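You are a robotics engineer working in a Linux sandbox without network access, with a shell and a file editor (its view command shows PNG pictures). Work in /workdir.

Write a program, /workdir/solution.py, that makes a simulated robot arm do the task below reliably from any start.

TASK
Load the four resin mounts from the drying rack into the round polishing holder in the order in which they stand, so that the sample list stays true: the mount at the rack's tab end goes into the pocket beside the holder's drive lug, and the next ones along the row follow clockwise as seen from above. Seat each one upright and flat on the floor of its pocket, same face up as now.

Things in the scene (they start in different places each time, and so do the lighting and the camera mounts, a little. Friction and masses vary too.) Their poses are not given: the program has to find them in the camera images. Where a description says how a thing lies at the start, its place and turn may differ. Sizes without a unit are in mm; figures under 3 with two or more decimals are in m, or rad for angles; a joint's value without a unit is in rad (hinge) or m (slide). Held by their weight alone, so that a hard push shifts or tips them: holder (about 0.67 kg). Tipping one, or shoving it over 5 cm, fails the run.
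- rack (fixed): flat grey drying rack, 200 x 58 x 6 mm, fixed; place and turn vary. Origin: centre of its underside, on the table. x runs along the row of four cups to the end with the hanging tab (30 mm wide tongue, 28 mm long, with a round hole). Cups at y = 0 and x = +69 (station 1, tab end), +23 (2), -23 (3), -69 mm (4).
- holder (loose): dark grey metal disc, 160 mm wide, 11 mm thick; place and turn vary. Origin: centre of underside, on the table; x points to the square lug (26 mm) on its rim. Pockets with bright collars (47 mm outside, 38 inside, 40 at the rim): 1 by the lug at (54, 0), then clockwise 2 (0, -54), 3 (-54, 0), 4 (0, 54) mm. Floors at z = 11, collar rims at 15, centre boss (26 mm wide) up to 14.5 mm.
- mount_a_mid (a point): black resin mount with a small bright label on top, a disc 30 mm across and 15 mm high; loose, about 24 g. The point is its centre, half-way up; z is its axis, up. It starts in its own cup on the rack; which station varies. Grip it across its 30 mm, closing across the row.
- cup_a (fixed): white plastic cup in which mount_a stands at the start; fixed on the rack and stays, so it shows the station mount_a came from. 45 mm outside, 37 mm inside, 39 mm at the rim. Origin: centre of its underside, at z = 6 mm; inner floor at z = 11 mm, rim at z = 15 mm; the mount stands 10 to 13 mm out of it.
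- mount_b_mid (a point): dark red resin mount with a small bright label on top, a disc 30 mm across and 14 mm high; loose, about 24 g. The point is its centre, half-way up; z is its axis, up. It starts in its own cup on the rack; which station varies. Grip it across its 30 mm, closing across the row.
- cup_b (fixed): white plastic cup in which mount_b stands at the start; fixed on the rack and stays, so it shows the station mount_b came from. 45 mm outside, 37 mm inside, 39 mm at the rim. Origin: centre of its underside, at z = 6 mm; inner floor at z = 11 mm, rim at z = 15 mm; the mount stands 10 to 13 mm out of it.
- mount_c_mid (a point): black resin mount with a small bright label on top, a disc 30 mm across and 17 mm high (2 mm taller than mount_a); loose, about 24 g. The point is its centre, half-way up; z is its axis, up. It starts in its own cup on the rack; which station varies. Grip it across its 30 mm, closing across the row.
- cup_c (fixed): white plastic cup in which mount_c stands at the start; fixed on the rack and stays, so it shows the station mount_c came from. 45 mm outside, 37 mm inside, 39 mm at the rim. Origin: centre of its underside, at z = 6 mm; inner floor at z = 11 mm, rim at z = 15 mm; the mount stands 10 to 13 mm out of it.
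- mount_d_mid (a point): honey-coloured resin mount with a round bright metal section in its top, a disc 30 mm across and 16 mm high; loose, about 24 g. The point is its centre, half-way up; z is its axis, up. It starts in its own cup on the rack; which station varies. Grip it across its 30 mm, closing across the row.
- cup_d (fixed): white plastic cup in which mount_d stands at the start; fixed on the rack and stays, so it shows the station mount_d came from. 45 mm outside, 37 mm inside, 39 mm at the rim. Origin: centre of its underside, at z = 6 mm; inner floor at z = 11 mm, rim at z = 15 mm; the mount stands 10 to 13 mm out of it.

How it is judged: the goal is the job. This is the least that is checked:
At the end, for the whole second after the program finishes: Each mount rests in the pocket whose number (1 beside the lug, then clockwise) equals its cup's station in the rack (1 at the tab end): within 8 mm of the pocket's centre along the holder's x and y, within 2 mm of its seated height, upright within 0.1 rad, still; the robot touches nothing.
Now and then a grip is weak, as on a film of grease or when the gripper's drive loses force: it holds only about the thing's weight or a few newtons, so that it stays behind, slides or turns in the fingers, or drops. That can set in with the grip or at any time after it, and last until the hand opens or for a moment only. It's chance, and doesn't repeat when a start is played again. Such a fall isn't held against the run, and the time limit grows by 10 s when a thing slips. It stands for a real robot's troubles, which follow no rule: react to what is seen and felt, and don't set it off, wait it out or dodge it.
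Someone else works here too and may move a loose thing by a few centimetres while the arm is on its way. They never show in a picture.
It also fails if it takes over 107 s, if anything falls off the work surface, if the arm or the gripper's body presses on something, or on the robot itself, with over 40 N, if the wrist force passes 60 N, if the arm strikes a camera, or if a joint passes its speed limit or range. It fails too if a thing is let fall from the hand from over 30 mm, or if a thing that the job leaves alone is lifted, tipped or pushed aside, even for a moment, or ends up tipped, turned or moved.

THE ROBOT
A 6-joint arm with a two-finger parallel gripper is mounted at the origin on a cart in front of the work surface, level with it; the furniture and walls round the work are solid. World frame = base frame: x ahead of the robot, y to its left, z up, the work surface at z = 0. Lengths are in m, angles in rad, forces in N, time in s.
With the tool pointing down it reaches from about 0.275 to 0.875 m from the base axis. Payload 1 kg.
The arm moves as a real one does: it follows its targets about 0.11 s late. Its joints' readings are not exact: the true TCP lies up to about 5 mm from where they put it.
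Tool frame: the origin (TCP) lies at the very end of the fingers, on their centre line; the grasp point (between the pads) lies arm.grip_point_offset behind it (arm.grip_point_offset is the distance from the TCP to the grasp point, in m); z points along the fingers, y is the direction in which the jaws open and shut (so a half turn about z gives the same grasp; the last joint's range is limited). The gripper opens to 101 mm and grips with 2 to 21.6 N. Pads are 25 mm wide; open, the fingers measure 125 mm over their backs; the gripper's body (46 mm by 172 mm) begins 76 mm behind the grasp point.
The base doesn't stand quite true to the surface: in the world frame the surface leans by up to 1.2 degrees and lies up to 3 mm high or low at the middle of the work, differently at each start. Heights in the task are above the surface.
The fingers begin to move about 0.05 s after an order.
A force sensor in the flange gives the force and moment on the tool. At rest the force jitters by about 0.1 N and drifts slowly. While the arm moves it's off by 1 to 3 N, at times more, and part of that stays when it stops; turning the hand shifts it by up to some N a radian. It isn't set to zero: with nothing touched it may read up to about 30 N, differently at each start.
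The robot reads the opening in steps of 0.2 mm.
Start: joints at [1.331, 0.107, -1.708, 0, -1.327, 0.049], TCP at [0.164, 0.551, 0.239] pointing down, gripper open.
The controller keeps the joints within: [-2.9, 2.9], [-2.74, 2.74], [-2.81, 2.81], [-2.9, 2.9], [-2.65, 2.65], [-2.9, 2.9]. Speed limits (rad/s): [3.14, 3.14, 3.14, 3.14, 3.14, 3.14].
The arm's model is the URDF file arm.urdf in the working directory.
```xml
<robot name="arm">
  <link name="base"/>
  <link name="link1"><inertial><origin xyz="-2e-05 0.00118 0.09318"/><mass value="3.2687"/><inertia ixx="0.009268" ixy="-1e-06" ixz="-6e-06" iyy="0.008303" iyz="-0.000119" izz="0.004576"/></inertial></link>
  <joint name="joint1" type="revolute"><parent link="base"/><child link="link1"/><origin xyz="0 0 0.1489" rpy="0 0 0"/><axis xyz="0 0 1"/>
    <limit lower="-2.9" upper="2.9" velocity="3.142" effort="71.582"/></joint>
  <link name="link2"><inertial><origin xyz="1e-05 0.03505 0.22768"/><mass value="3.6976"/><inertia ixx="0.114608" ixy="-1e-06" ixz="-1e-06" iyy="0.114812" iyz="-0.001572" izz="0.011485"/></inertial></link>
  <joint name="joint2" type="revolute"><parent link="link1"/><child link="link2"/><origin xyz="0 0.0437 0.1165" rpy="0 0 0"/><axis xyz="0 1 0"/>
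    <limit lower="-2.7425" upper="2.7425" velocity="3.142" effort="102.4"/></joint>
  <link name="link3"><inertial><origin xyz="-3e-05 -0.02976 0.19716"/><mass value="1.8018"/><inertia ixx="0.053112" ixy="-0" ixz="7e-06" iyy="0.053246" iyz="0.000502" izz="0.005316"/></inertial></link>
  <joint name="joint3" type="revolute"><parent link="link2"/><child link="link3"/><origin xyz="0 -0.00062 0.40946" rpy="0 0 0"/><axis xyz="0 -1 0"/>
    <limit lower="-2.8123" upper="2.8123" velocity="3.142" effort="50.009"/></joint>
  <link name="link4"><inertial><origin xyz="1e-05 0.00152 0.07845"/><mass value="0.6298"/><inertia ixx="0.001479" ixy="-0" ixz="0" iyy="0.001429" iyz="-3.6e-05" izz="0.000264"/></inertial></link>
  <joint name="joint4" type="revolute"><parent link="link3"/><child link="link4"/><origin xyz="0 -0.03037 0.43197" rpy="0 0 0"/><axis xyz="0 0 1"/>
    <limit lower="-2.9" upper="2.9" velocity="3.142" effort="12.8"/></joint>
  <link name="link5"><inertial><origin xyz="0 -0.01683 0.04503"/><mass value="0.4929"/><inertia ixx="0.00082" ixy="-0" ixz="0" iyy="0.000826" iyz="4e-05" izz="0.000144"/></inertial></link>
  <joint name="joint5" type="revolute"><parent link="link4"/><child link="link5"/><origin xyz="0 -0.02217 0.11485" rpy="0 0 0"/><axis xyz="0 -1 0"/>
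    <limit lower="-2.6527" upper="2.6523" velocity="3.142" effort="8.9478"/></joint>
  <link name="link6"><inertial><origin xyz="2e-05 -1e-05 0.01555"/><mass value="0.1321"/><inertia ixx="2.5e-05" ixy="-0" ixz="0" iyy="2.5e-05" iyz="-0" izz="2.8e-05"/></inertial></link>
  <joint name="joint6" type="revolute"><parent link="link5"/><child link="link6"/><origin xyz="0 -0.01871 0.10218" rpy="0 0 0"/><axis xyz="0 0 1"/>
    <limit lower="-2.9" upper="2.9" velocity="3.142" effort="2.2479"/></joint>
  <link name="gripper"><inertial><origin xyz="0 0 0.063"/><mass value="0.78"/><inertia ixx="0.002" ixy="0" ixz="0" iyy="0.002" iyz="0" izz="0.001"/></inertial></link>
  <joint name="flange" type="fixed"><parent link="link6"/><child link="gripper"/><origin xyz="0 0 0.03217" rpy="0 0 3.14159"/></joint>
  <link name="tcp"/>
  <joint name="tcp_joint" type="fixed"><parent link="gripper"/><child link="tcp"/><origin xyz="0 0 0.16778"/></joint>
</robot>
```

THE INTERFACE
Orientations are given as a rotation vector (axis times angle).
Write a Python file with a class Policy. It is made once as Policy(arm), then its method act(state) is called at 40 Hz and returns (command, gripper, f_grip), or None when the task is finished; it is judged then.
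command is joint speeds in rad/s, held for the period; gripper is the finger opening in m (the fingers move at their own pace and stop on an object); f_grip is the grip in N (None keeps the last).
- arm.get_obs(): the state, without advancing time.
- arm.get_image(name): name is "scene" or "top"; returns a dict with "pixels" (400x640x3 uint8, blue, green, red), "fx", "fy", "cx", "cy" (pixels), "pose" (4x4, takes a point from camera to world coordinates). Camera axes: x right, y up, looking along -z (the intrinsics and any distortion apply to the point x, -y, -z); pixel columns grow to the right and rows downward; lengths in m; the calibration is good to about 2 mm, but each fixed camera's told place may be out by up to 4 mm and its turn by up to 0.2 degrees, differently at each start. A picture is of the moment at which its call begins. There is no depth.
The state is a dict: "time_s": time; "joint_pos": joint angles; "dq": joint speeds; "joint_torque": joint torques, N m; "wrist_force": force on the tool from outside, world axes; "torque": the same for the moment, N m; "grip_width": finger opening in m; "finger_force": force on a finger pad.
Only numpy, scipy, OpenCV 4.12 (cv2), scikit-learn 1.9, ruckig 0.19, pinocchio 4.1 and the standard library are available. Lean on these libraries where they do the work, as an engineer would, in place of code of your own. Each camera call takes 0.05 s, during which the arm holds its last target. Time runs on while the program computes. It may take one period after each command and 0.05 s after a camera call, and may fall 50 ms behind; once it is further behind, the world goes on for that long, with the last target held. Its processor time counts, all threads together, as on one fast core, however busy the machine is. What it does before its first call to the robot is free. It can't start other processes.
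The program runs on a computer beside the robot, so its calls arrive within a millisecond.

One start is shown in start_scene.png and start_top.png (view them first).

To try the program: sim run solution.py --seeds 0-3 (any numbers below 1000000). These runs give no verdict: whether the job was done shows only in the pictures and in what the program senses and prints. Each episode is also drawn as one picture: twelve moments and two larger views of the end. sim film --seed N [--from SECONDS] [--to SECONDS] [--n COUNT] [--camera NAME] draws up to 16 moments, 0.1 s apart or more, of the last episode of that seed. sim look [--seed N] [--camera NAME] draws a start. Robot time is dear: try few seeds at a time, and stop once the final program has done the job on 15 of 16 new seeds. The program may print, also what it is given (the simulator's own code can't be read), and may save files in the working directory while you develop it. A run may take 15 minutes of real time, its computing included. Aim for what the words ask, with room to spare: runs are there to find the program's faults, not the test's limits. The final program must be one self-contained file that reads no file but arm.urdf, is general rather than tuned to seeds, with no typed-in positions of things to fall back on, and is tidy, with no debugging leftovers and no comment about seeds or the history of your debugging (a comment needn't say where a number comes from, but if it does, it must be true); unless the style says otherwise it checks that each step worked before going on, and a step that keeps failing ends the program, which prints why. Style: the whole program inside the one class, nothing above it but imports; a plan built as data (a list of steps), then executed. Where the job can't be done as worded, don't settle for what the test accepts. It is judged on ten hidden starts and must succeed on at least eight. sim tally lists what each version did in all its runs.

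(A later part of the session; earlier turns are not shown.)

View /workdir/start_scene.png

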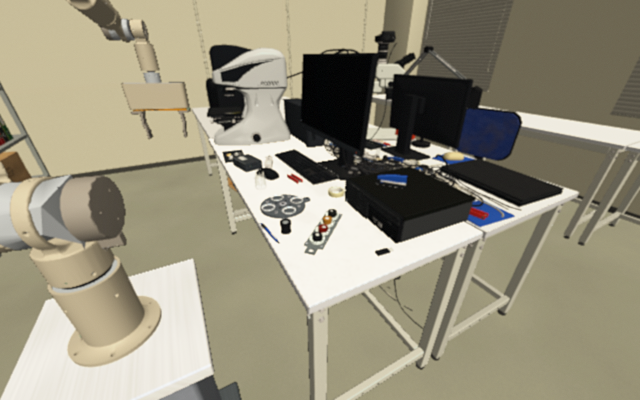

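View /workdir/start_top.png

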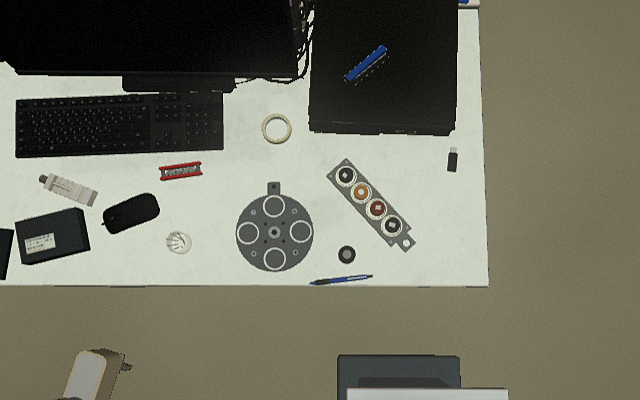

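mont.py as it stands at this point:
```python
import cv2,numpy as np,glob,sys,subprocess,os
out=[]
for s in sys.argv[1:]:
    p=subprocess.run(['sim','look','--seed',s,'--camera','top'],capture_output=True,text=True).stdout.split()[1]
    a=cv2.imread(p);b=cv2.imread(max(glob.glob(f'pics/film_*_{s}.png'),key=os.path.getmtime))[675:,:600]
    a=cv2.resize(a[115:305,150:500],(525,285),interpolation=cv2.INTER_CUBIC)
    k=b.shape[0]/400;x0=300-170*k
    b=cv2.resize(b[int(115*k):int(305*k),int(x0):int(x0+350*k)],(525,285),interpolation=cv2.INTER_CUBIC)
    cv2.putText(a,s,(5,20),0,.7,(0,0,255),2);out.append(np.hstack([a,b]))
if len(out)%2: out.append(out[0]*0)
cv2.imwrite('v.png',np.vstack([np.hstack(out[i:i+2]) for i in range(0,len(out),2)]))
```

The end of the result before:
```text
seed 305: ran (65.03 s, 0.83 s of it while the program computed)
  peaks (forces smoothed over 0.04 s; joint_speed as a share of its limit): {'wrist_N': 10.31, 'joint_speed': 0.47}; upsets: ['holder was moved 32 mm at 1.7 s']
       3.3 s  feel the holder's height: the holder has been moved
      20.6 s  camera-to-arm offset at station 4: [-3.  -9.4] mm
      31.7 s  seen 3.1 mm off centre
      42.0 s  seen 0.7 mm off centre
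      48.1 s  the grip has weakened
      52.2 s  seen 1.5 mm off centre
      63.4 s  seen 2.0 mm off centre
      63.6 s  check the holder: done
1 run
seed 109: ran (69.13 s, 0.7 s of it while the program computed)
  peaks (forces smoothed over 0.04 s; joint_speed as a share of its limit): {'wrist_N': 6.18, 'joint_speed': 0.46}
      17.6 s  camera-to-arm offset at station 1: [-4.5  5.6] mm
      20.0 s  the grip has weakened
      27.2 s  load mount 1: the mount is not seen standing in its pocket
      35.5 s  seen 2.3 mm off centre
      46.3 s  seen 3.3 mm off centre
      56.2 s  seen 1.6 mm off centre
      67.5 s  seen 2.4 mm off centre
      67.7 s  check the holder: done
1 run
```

```bash
cd /workdir; F='load mount .: done\|parts: done\|height: done\|rack: done\|printed\|drawn'
sim run solution.py --seeds 400-407 | grep -v "$F"; python3 mont.py $(seq 400 407) 109 305
```

View /workdir/v.png

```text
seed 400: ran (62.04 s, 0.72 s of it while the program computed)
  peaks (forces smoothed over 0.04 s; joint_speed as a share of its limit): {'wrist_N': 7.71, 'joint_speed': 0.44}
      17.0 s  camera-to-arm offset at station 4: [-4.6 -2.3] mm
      28.6 s  seen 3.0 mm off centre
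      39.4 s  seen 1.2 mm off centre
      50.3 s  seen 2.5 mm off centre
      60.4 s  seen 0.9 mm off centre
      60.6 s  check the holder: done
seed 401: ran (67.37 s, 0.84 s of it while the program computed)
  peaks (forces smoothed over 0.04 s; joint_speed as a share of its limit): {'wrist_N': 6.18, 'joint_speed': 0.49}; upsets: ['holder was moved 19 mm at 2.3 s']
       3.8 s  feel the holder's height: the holder has been moved
      21.2 s  camera-to-arm offset at station 1: [ 1.9 -5. ] mm
      31.1 s  seen 1.8 mm off centre
      41.6 s  seen 1.4 mm off centre
      53.3 s  seen 0.1 mm off centre
      65.4 s  seen 1.0 mm off centre
      65.9 s  check the holder: done
seed 402: ran (65.78 s, 0.78 s of it while the program computed)
  peaks (forces smoothed over 0.04 s; joint_speed as a share of its limit): {'wrist_N': 5.96, 'joint_speed': 0.46}; upsets: ['holder was moved 20 mm at 2.3 s']
       4.0 s  feel the holder's height: the holder has been moved
      22.2 s  camera-to-arm offset at station 4: [ 5.3 -6. ] mm
      32.2 s  seen 0.1 mm off centre
      42.5 s  seen 2.1 mm off centre
      53.3 s  seen 1.9 mm off centre
      64.1 s  seen 1.3 mm off centre
      64.3 s  check the holder: done
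seed 403: ran (63.02 s, 0.84 s of it while the program computed)
  peaks (forces smoothed over 0.04 s; joint_speed as a share of its limit): {'wrist_N': 6.76, 'joint_speed': 0.49}; upsets: ['holder was moved 28 mm at 2.0 s']
       3.6 s  feel the holder's height: the holder has been moved
      20.8 s  camera-to-arm offset at station 1: [-2.4 -0. ] mm
      29.0 s  seen 1.7 mm off centre
      39.9 s  seen 0.5 mm off centre
      47.9 s  the grip has weakened
      50.7 s  seen 2.7 mm off centre
      61.1 s  seen 1.8 mm off centre
      61.6 s  check the holder: done
seed 404: ran (63.31 s, 0.76 s of it while the program computed)
  peaks (forces smoothed over 0.04 s; joint_speed as a share of its limit): {'wrist_N': 8.54, 'joint_speed': 0.44}; upsets: ['holder was moved 27 mm at 2.2 s']
       3.6 s  feel the holder's height: the holder has been moved
      20.9 s  camera-to-arm offset at station 4: [ 1.4 -5. ] mm
      31.6 s  seen 0.5 mm off centre
      42.7 s  seen 1.5 mm off centre
      52.6 s  seen 0.7 mm off centre
      61.7 s  seen 1.4 mm off centre
      61.9 s  check the holder: done
seed 405: ran (60.33 s, 0.68 s of it while the program computed)
  peaks (forces smoothed over 0.04 s; joint_speed as a share of its limit): {'wrist_N': 6.97, 'joint_speed': 0.47}
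      17.5 s  camera-to-arm offset at station 1: [0.  4.1] mm
      27.1 s  seen 3.0 mm off centre
      37.3 s  seen 0.4 mm off centre
      47.5 s  seen 2.3 mm off centre
      58.7 s  seen 1.1 mm off centre
      58.9 s  check the holder: done
seed 406: ran (63.68 s, 0.58 s of it while the program computed)
  peaks (forces smoothed over 0.04 s; joint_speed as a share of its limit): {'wrist_N': 6.38, 'joint_speed': 0.49}
      17.1 s  camera-to-arm offset at station 4: [ 3.8 -3.2] mm
      28.9 s  seen 2.6 mm off centre
      39.9 s  seen 2.8 mm off centre
      50.8 s  seen 0.7 mm off centre
      61.7 s  seen 0.6 mm off centre
      62.2 s  check the holder: done
seed 407: ran (60.64 s, 0.44 s of it while the program computed)
  peaks (forces smoothed over 0.04 s; joint_speed as a share of its limit): {'wrist_N': 6.22, 'joint_speed': 0.48}
      16.8 s  camera-to-arm offset at station 4: [-1.6 -0.4] mm
      28.7 s  seen 2.1 mm off centre
      38.9 s  seen 0.7 mm off centre
      43.1 s  the grip has weakened
      49.1 s  seen 0.5 mm off centre
      59.0 s  seen 1.0 mm off centre
      59.2 s  check the holder: done
8 run
```

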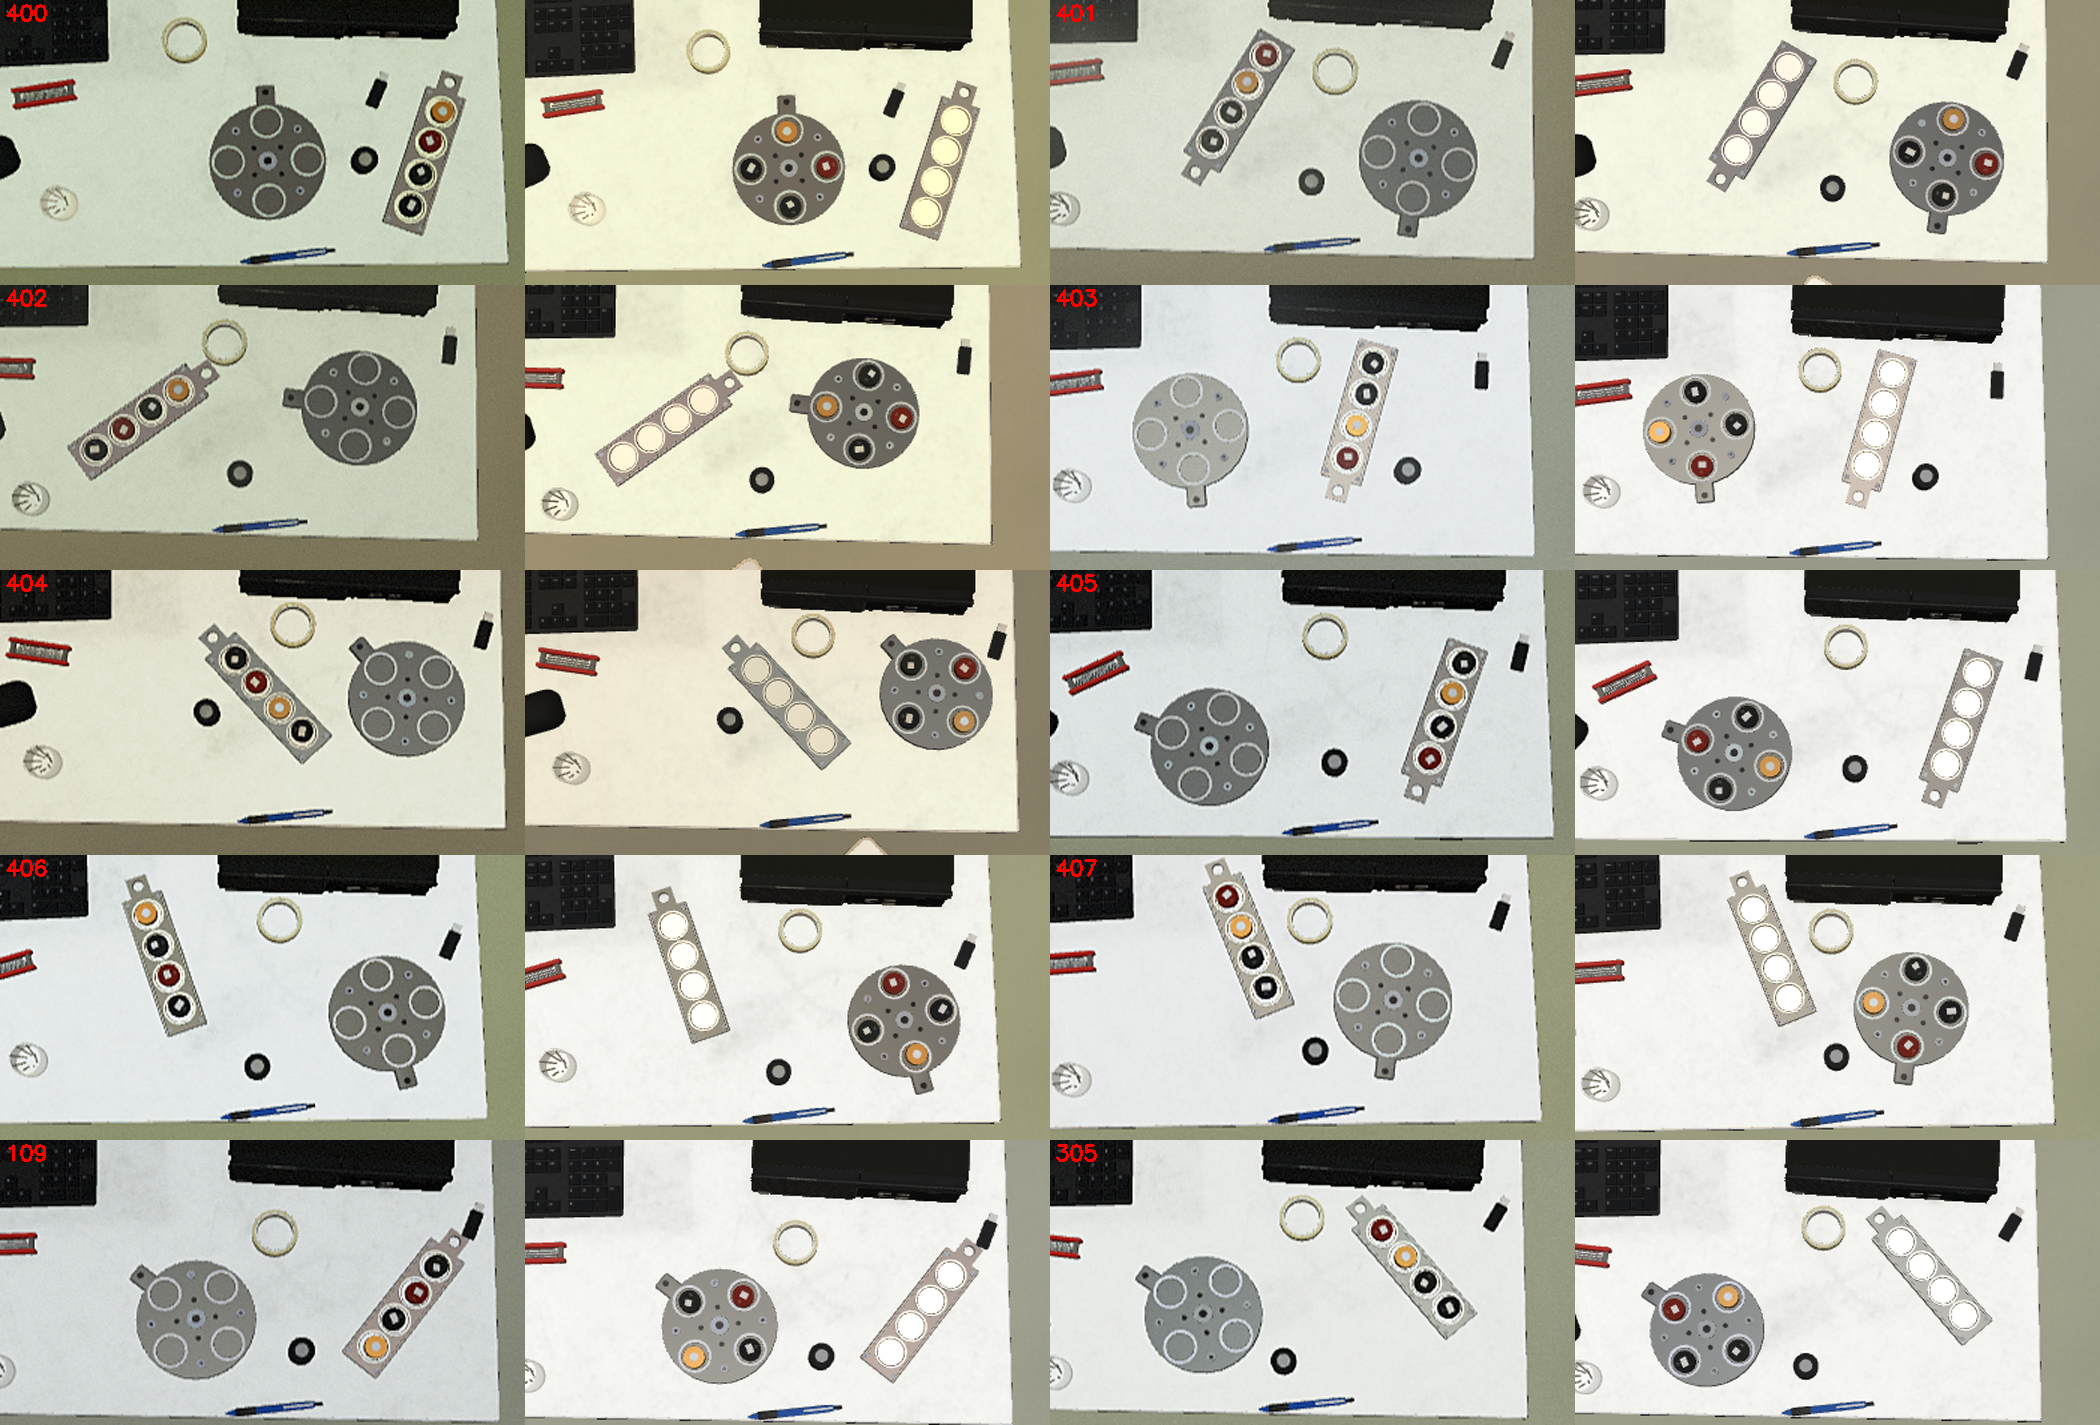

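```bash
cd /workdir; F='load mount .: done\|parts: done\|height: done\|rack: done\|printed\|drawn'
sim run solution.py --seeds 408-415 | grep -v "$F"; python3 mont.py $(seq 408 415); sim tally; grep -n -i "seed\|dbg\|debug\|open(" solution.py; awk 'length>115' solution.py; wc -l solution.py
```

View /workdir/v.png

```text
seed 408: ran (67.1 s, 0.7 s of it while the program computed)
  peaks (forces smoothed over 0.04 s; joint_speed as a share of its limit): {'wrist_N': 6.35, 'joint_speed': 0.48}; upsets: ['holder was moved 26 mm at 1.9 s']
       3.5 s  feel the holder's height: the holder has been moved
      20.9 s  camera-to-arm offset at station 1: [3.3 1.1] mm
      28.4 s  seen 1.0 mm off centre
      32.0 s  the grip has weakened
      32.4 s  load mount 2: the mount has slipped out of the fingers
      44.1 s  seen 0.1 mm off centre
      54.7 s  seen 2.9 mm off centre
      65.3 s  seen 0.3 mm off centre
      65.7 s  check the holder: done
seed 409: ran (69.17 s, 0.62 s of it while the program computed)
  peaks (forces smoothed over 0.04 s; joint_speed as a share of its limit): {'wrist_N': 5.76, 'joint_speed': 0.49}
      18.0 s  camera-to-arm offset at station 1: [ 5.  -3.5] mm
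      28.0 s  seen 0.8 mm off centre
      39.4 s  seen 0.4 mm off centre
      50.3 s  seen 1.0 mm off centre
      54.1 s  load mount 4: poor grip (29.7 mm, 6.7 N)
      67.5 s  seen 0.9 mm off centre
      67.7 s  check the holder: done
seed 410: ran (69.54 s, 0.67 s of it while the program computed)
  peaks (forces smoothed over 0.04 s; joint_speed as a share of its limit): {'wrist_N': 8.88, 'joint_speed': 0.49}
      17.0 s  camera-to-arm offset at station 4: [ 0.2 -8.6] mm
      20.8 s  the grip has weakened
      21.2 s  load mount 1: the mount has slipped out of the fingers
      28.9 s  the grip has weakened
      34.5 s  seen 2.6 mm off centre
      46.0 s  seen 1.3 mm off centre
      57.9 s  seen 1.0 mm off centre
      67.7 s  seen 1.2 mm off centre
      68.1 s  check the holder: done
seed 411: ran (61.84 s, 0.79 s of it while the program computed)
  peaks (forces smoothed over 0.04 s; joint_speed as a share of its limit): {'wrist_N': 5.77, 'joint_speed': 0.61}; upsets: ['holder was moved 29 mm at 1.9 s']
       3.3 s  feel the holder's height: the holder has been moved
      20.3 s  camera-to-arm offset at station 4: [ 2.4 -4.2] mm
      29.8 s  seen 2.1 mm off centre
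      39.8 s  seen 1.5 mm off centre
      50.2 s  seen 2.0 mm off centre
      60.2 s  seen 1.2 mm off centre
      60.4 s  check the holder: done
seed 412: ran (60.08 s, 0.78 s of it while the program computed)
  peaks (forces smoothed over 0.04 s; joint_speed as a share of its limit): {'wrist_N': 6.41, 'joint_speed': 0.47}
      17.8 s  camera-to-arm offset at station 4: [ 2.2 -6.9] mm
      28.1 s  seen 1.3 mm off centre
      37.6 s  seen 0.6 mm off centre
      47.5 s  seen 0.7 mm off centre
      58.4 s  seen 1.7 mm off centre
      58.6 s  check the holder: done
seed 413: ran (63.46 s, 0.58 s of it while the program computed)
  peaks (forces smoothed over 0.04 s; joint_speed as a share of its limit): {'wrist_N': 6.5, 'joint_speed': 0.49}; upsets: ['holder was moved 29 mm at 1.9 s']
       3.4 s  feel the holder's height: the holder has been moved
      21.1 s  camera-to-arm offset at station 4: [-6.5 -7.5] mm
      31.5 s  seen 0.6 mm off centre
      41.6 s  seen 1.8 mm off centre
      51.5 s  seen 1.1 mm off centre
      61.8 s  seen 1.6 mm off centre
      62.0 s  check the holder: done
seed 414: ran (60.12 s, 0.92 s of it while the program computed)
  peaks (forces smoothed over 0.04 s; joint_speed as a share of its limit): {'wrist_N': 7.0, 'joint_speed': 0.46}
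      16.9 s  camera-to-arm offset at station 4: [-1.5 -2.9] mm
      27.7 s  seen 0.3 mm off centre
      38.3 s  seen 0.5 mm off centre
      48.6 s  seen 1.0 mm off centre
      58.2 s  seen 1.2 mm off centre
      58.5 s  check the holder: done
seed 415: ran (59.92 s, 0.72 s of it while the program computed)
  peaks (forces smoothed over 0.04 s; joint_speed as a share of its limit): {'wrist_N': 6.34, 'joint_speed': 0.46}
      17.2 s  camera-to-arm offset at station 4: [-1.9  1.1] mm
      28.2 s  seen 1.5 mm off centre
      38.4 s  seen 0.6 mm off centre
      48.2 s  seen 0.3 mm off centre
      58.3 s  seen 1.5 mm off centre
      58.5 s  check the holder: done
8 run
version 1, probe.py: 2 runs, on seeds 0-1; peak wrist force 0 N, highest fall 0 mm, largest shift of a thing to be left alone 0 mm
version 2, dev.py: 1 runs, on seeds 0; peak wrist force 6 N, highest fall 0 mm, largest shift of a thing to be left alone 0 mm
version 3, dev.py: 13 runs, on seeds 0-8; peak wrist force 18 N, highest fall 0 mm, largest shift of a thing to be left alone 0 mm
version 4, inj.py: 3 runs, on seeds 9-11; peak wrist force 8 N, highest fall 24 mm, largest shift of a thing to be left alone 0 mm
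version 5, inj.py: 4 runs, on seeds 9-12; peak wrist force 8 N, highest fall 11 mm, largest shift of a thing to be left alone 0 mm
version 6, solution.py: 16 runs, on seeds 100-115; peak wrist force 12 N, highest fall 0 mm, largest shift of a thing to be left alone 0 mm
version 7, solution.py: 9 runs, on seeds 109,200-207; peak wrist force 7 N, highest fall 0 mm, largest shift of a thing to be left alone 3 mm
version 8, d1.py: 1 runs, on seeds 109; peak wrist force 6 N, highest fall 0 mm, largest shift of a thing to be left alone 0 mm
version 9, solution.py: 9 runs, on seeds 109,300-307; peak wrist force 13 N, highest fall 2 mm, largest shift of a thing to be left alone 0 mm
version 10, d1.py: 1 runs, on seeds 305; peak wrist force 12 N, highest fall 2 mm, largest shift of a thing to be left alone 0 mm
version 11, solution.py as it stands: 18 runs, on seeds 109,305,400-415; peak wrist force 10 N, highest fall 0 mm, largest shift of a thing to be left alone 0 mm
807 solution.py
```

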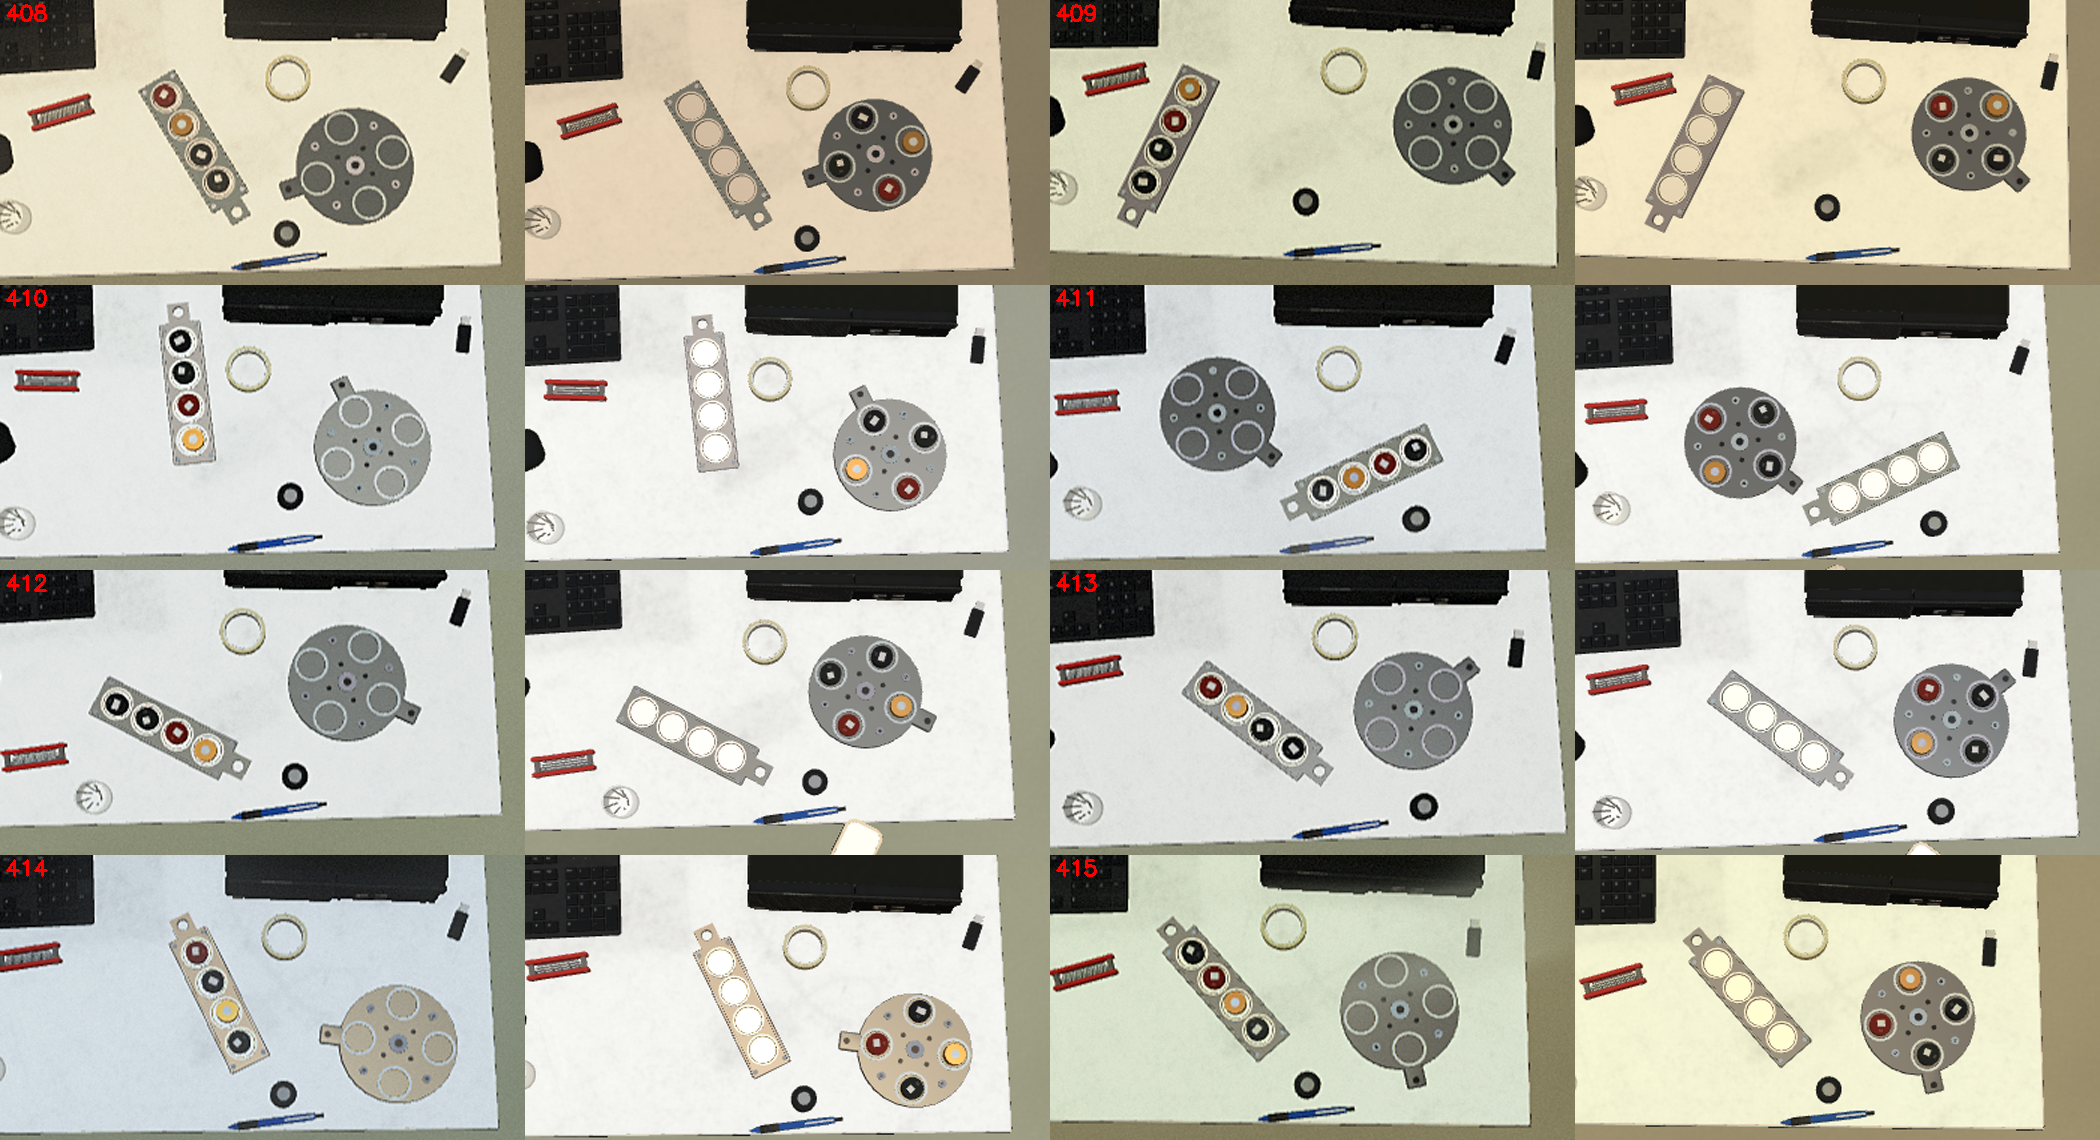

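```bash
cd /workdir; rm -rf data logs looks __pycache__ v*.png v6.bak e[0-9]*.py ed.py tv*.py tm.py tc.py to.py tri.py sv.py hv.py pl.py mont.py probe.py dev.py d1.py inj.py; ls; sim tally | tail -1
```

```text
arm.urdf
pics
solution.py
start_scene.png
start_top.png
version 11, solution.py as it stands: 18 runs, on seeds 109,305,400-415; peak wrist force 10 N, highest fall 0 mm, largest shift of a thing to be left alone 0 mm
```

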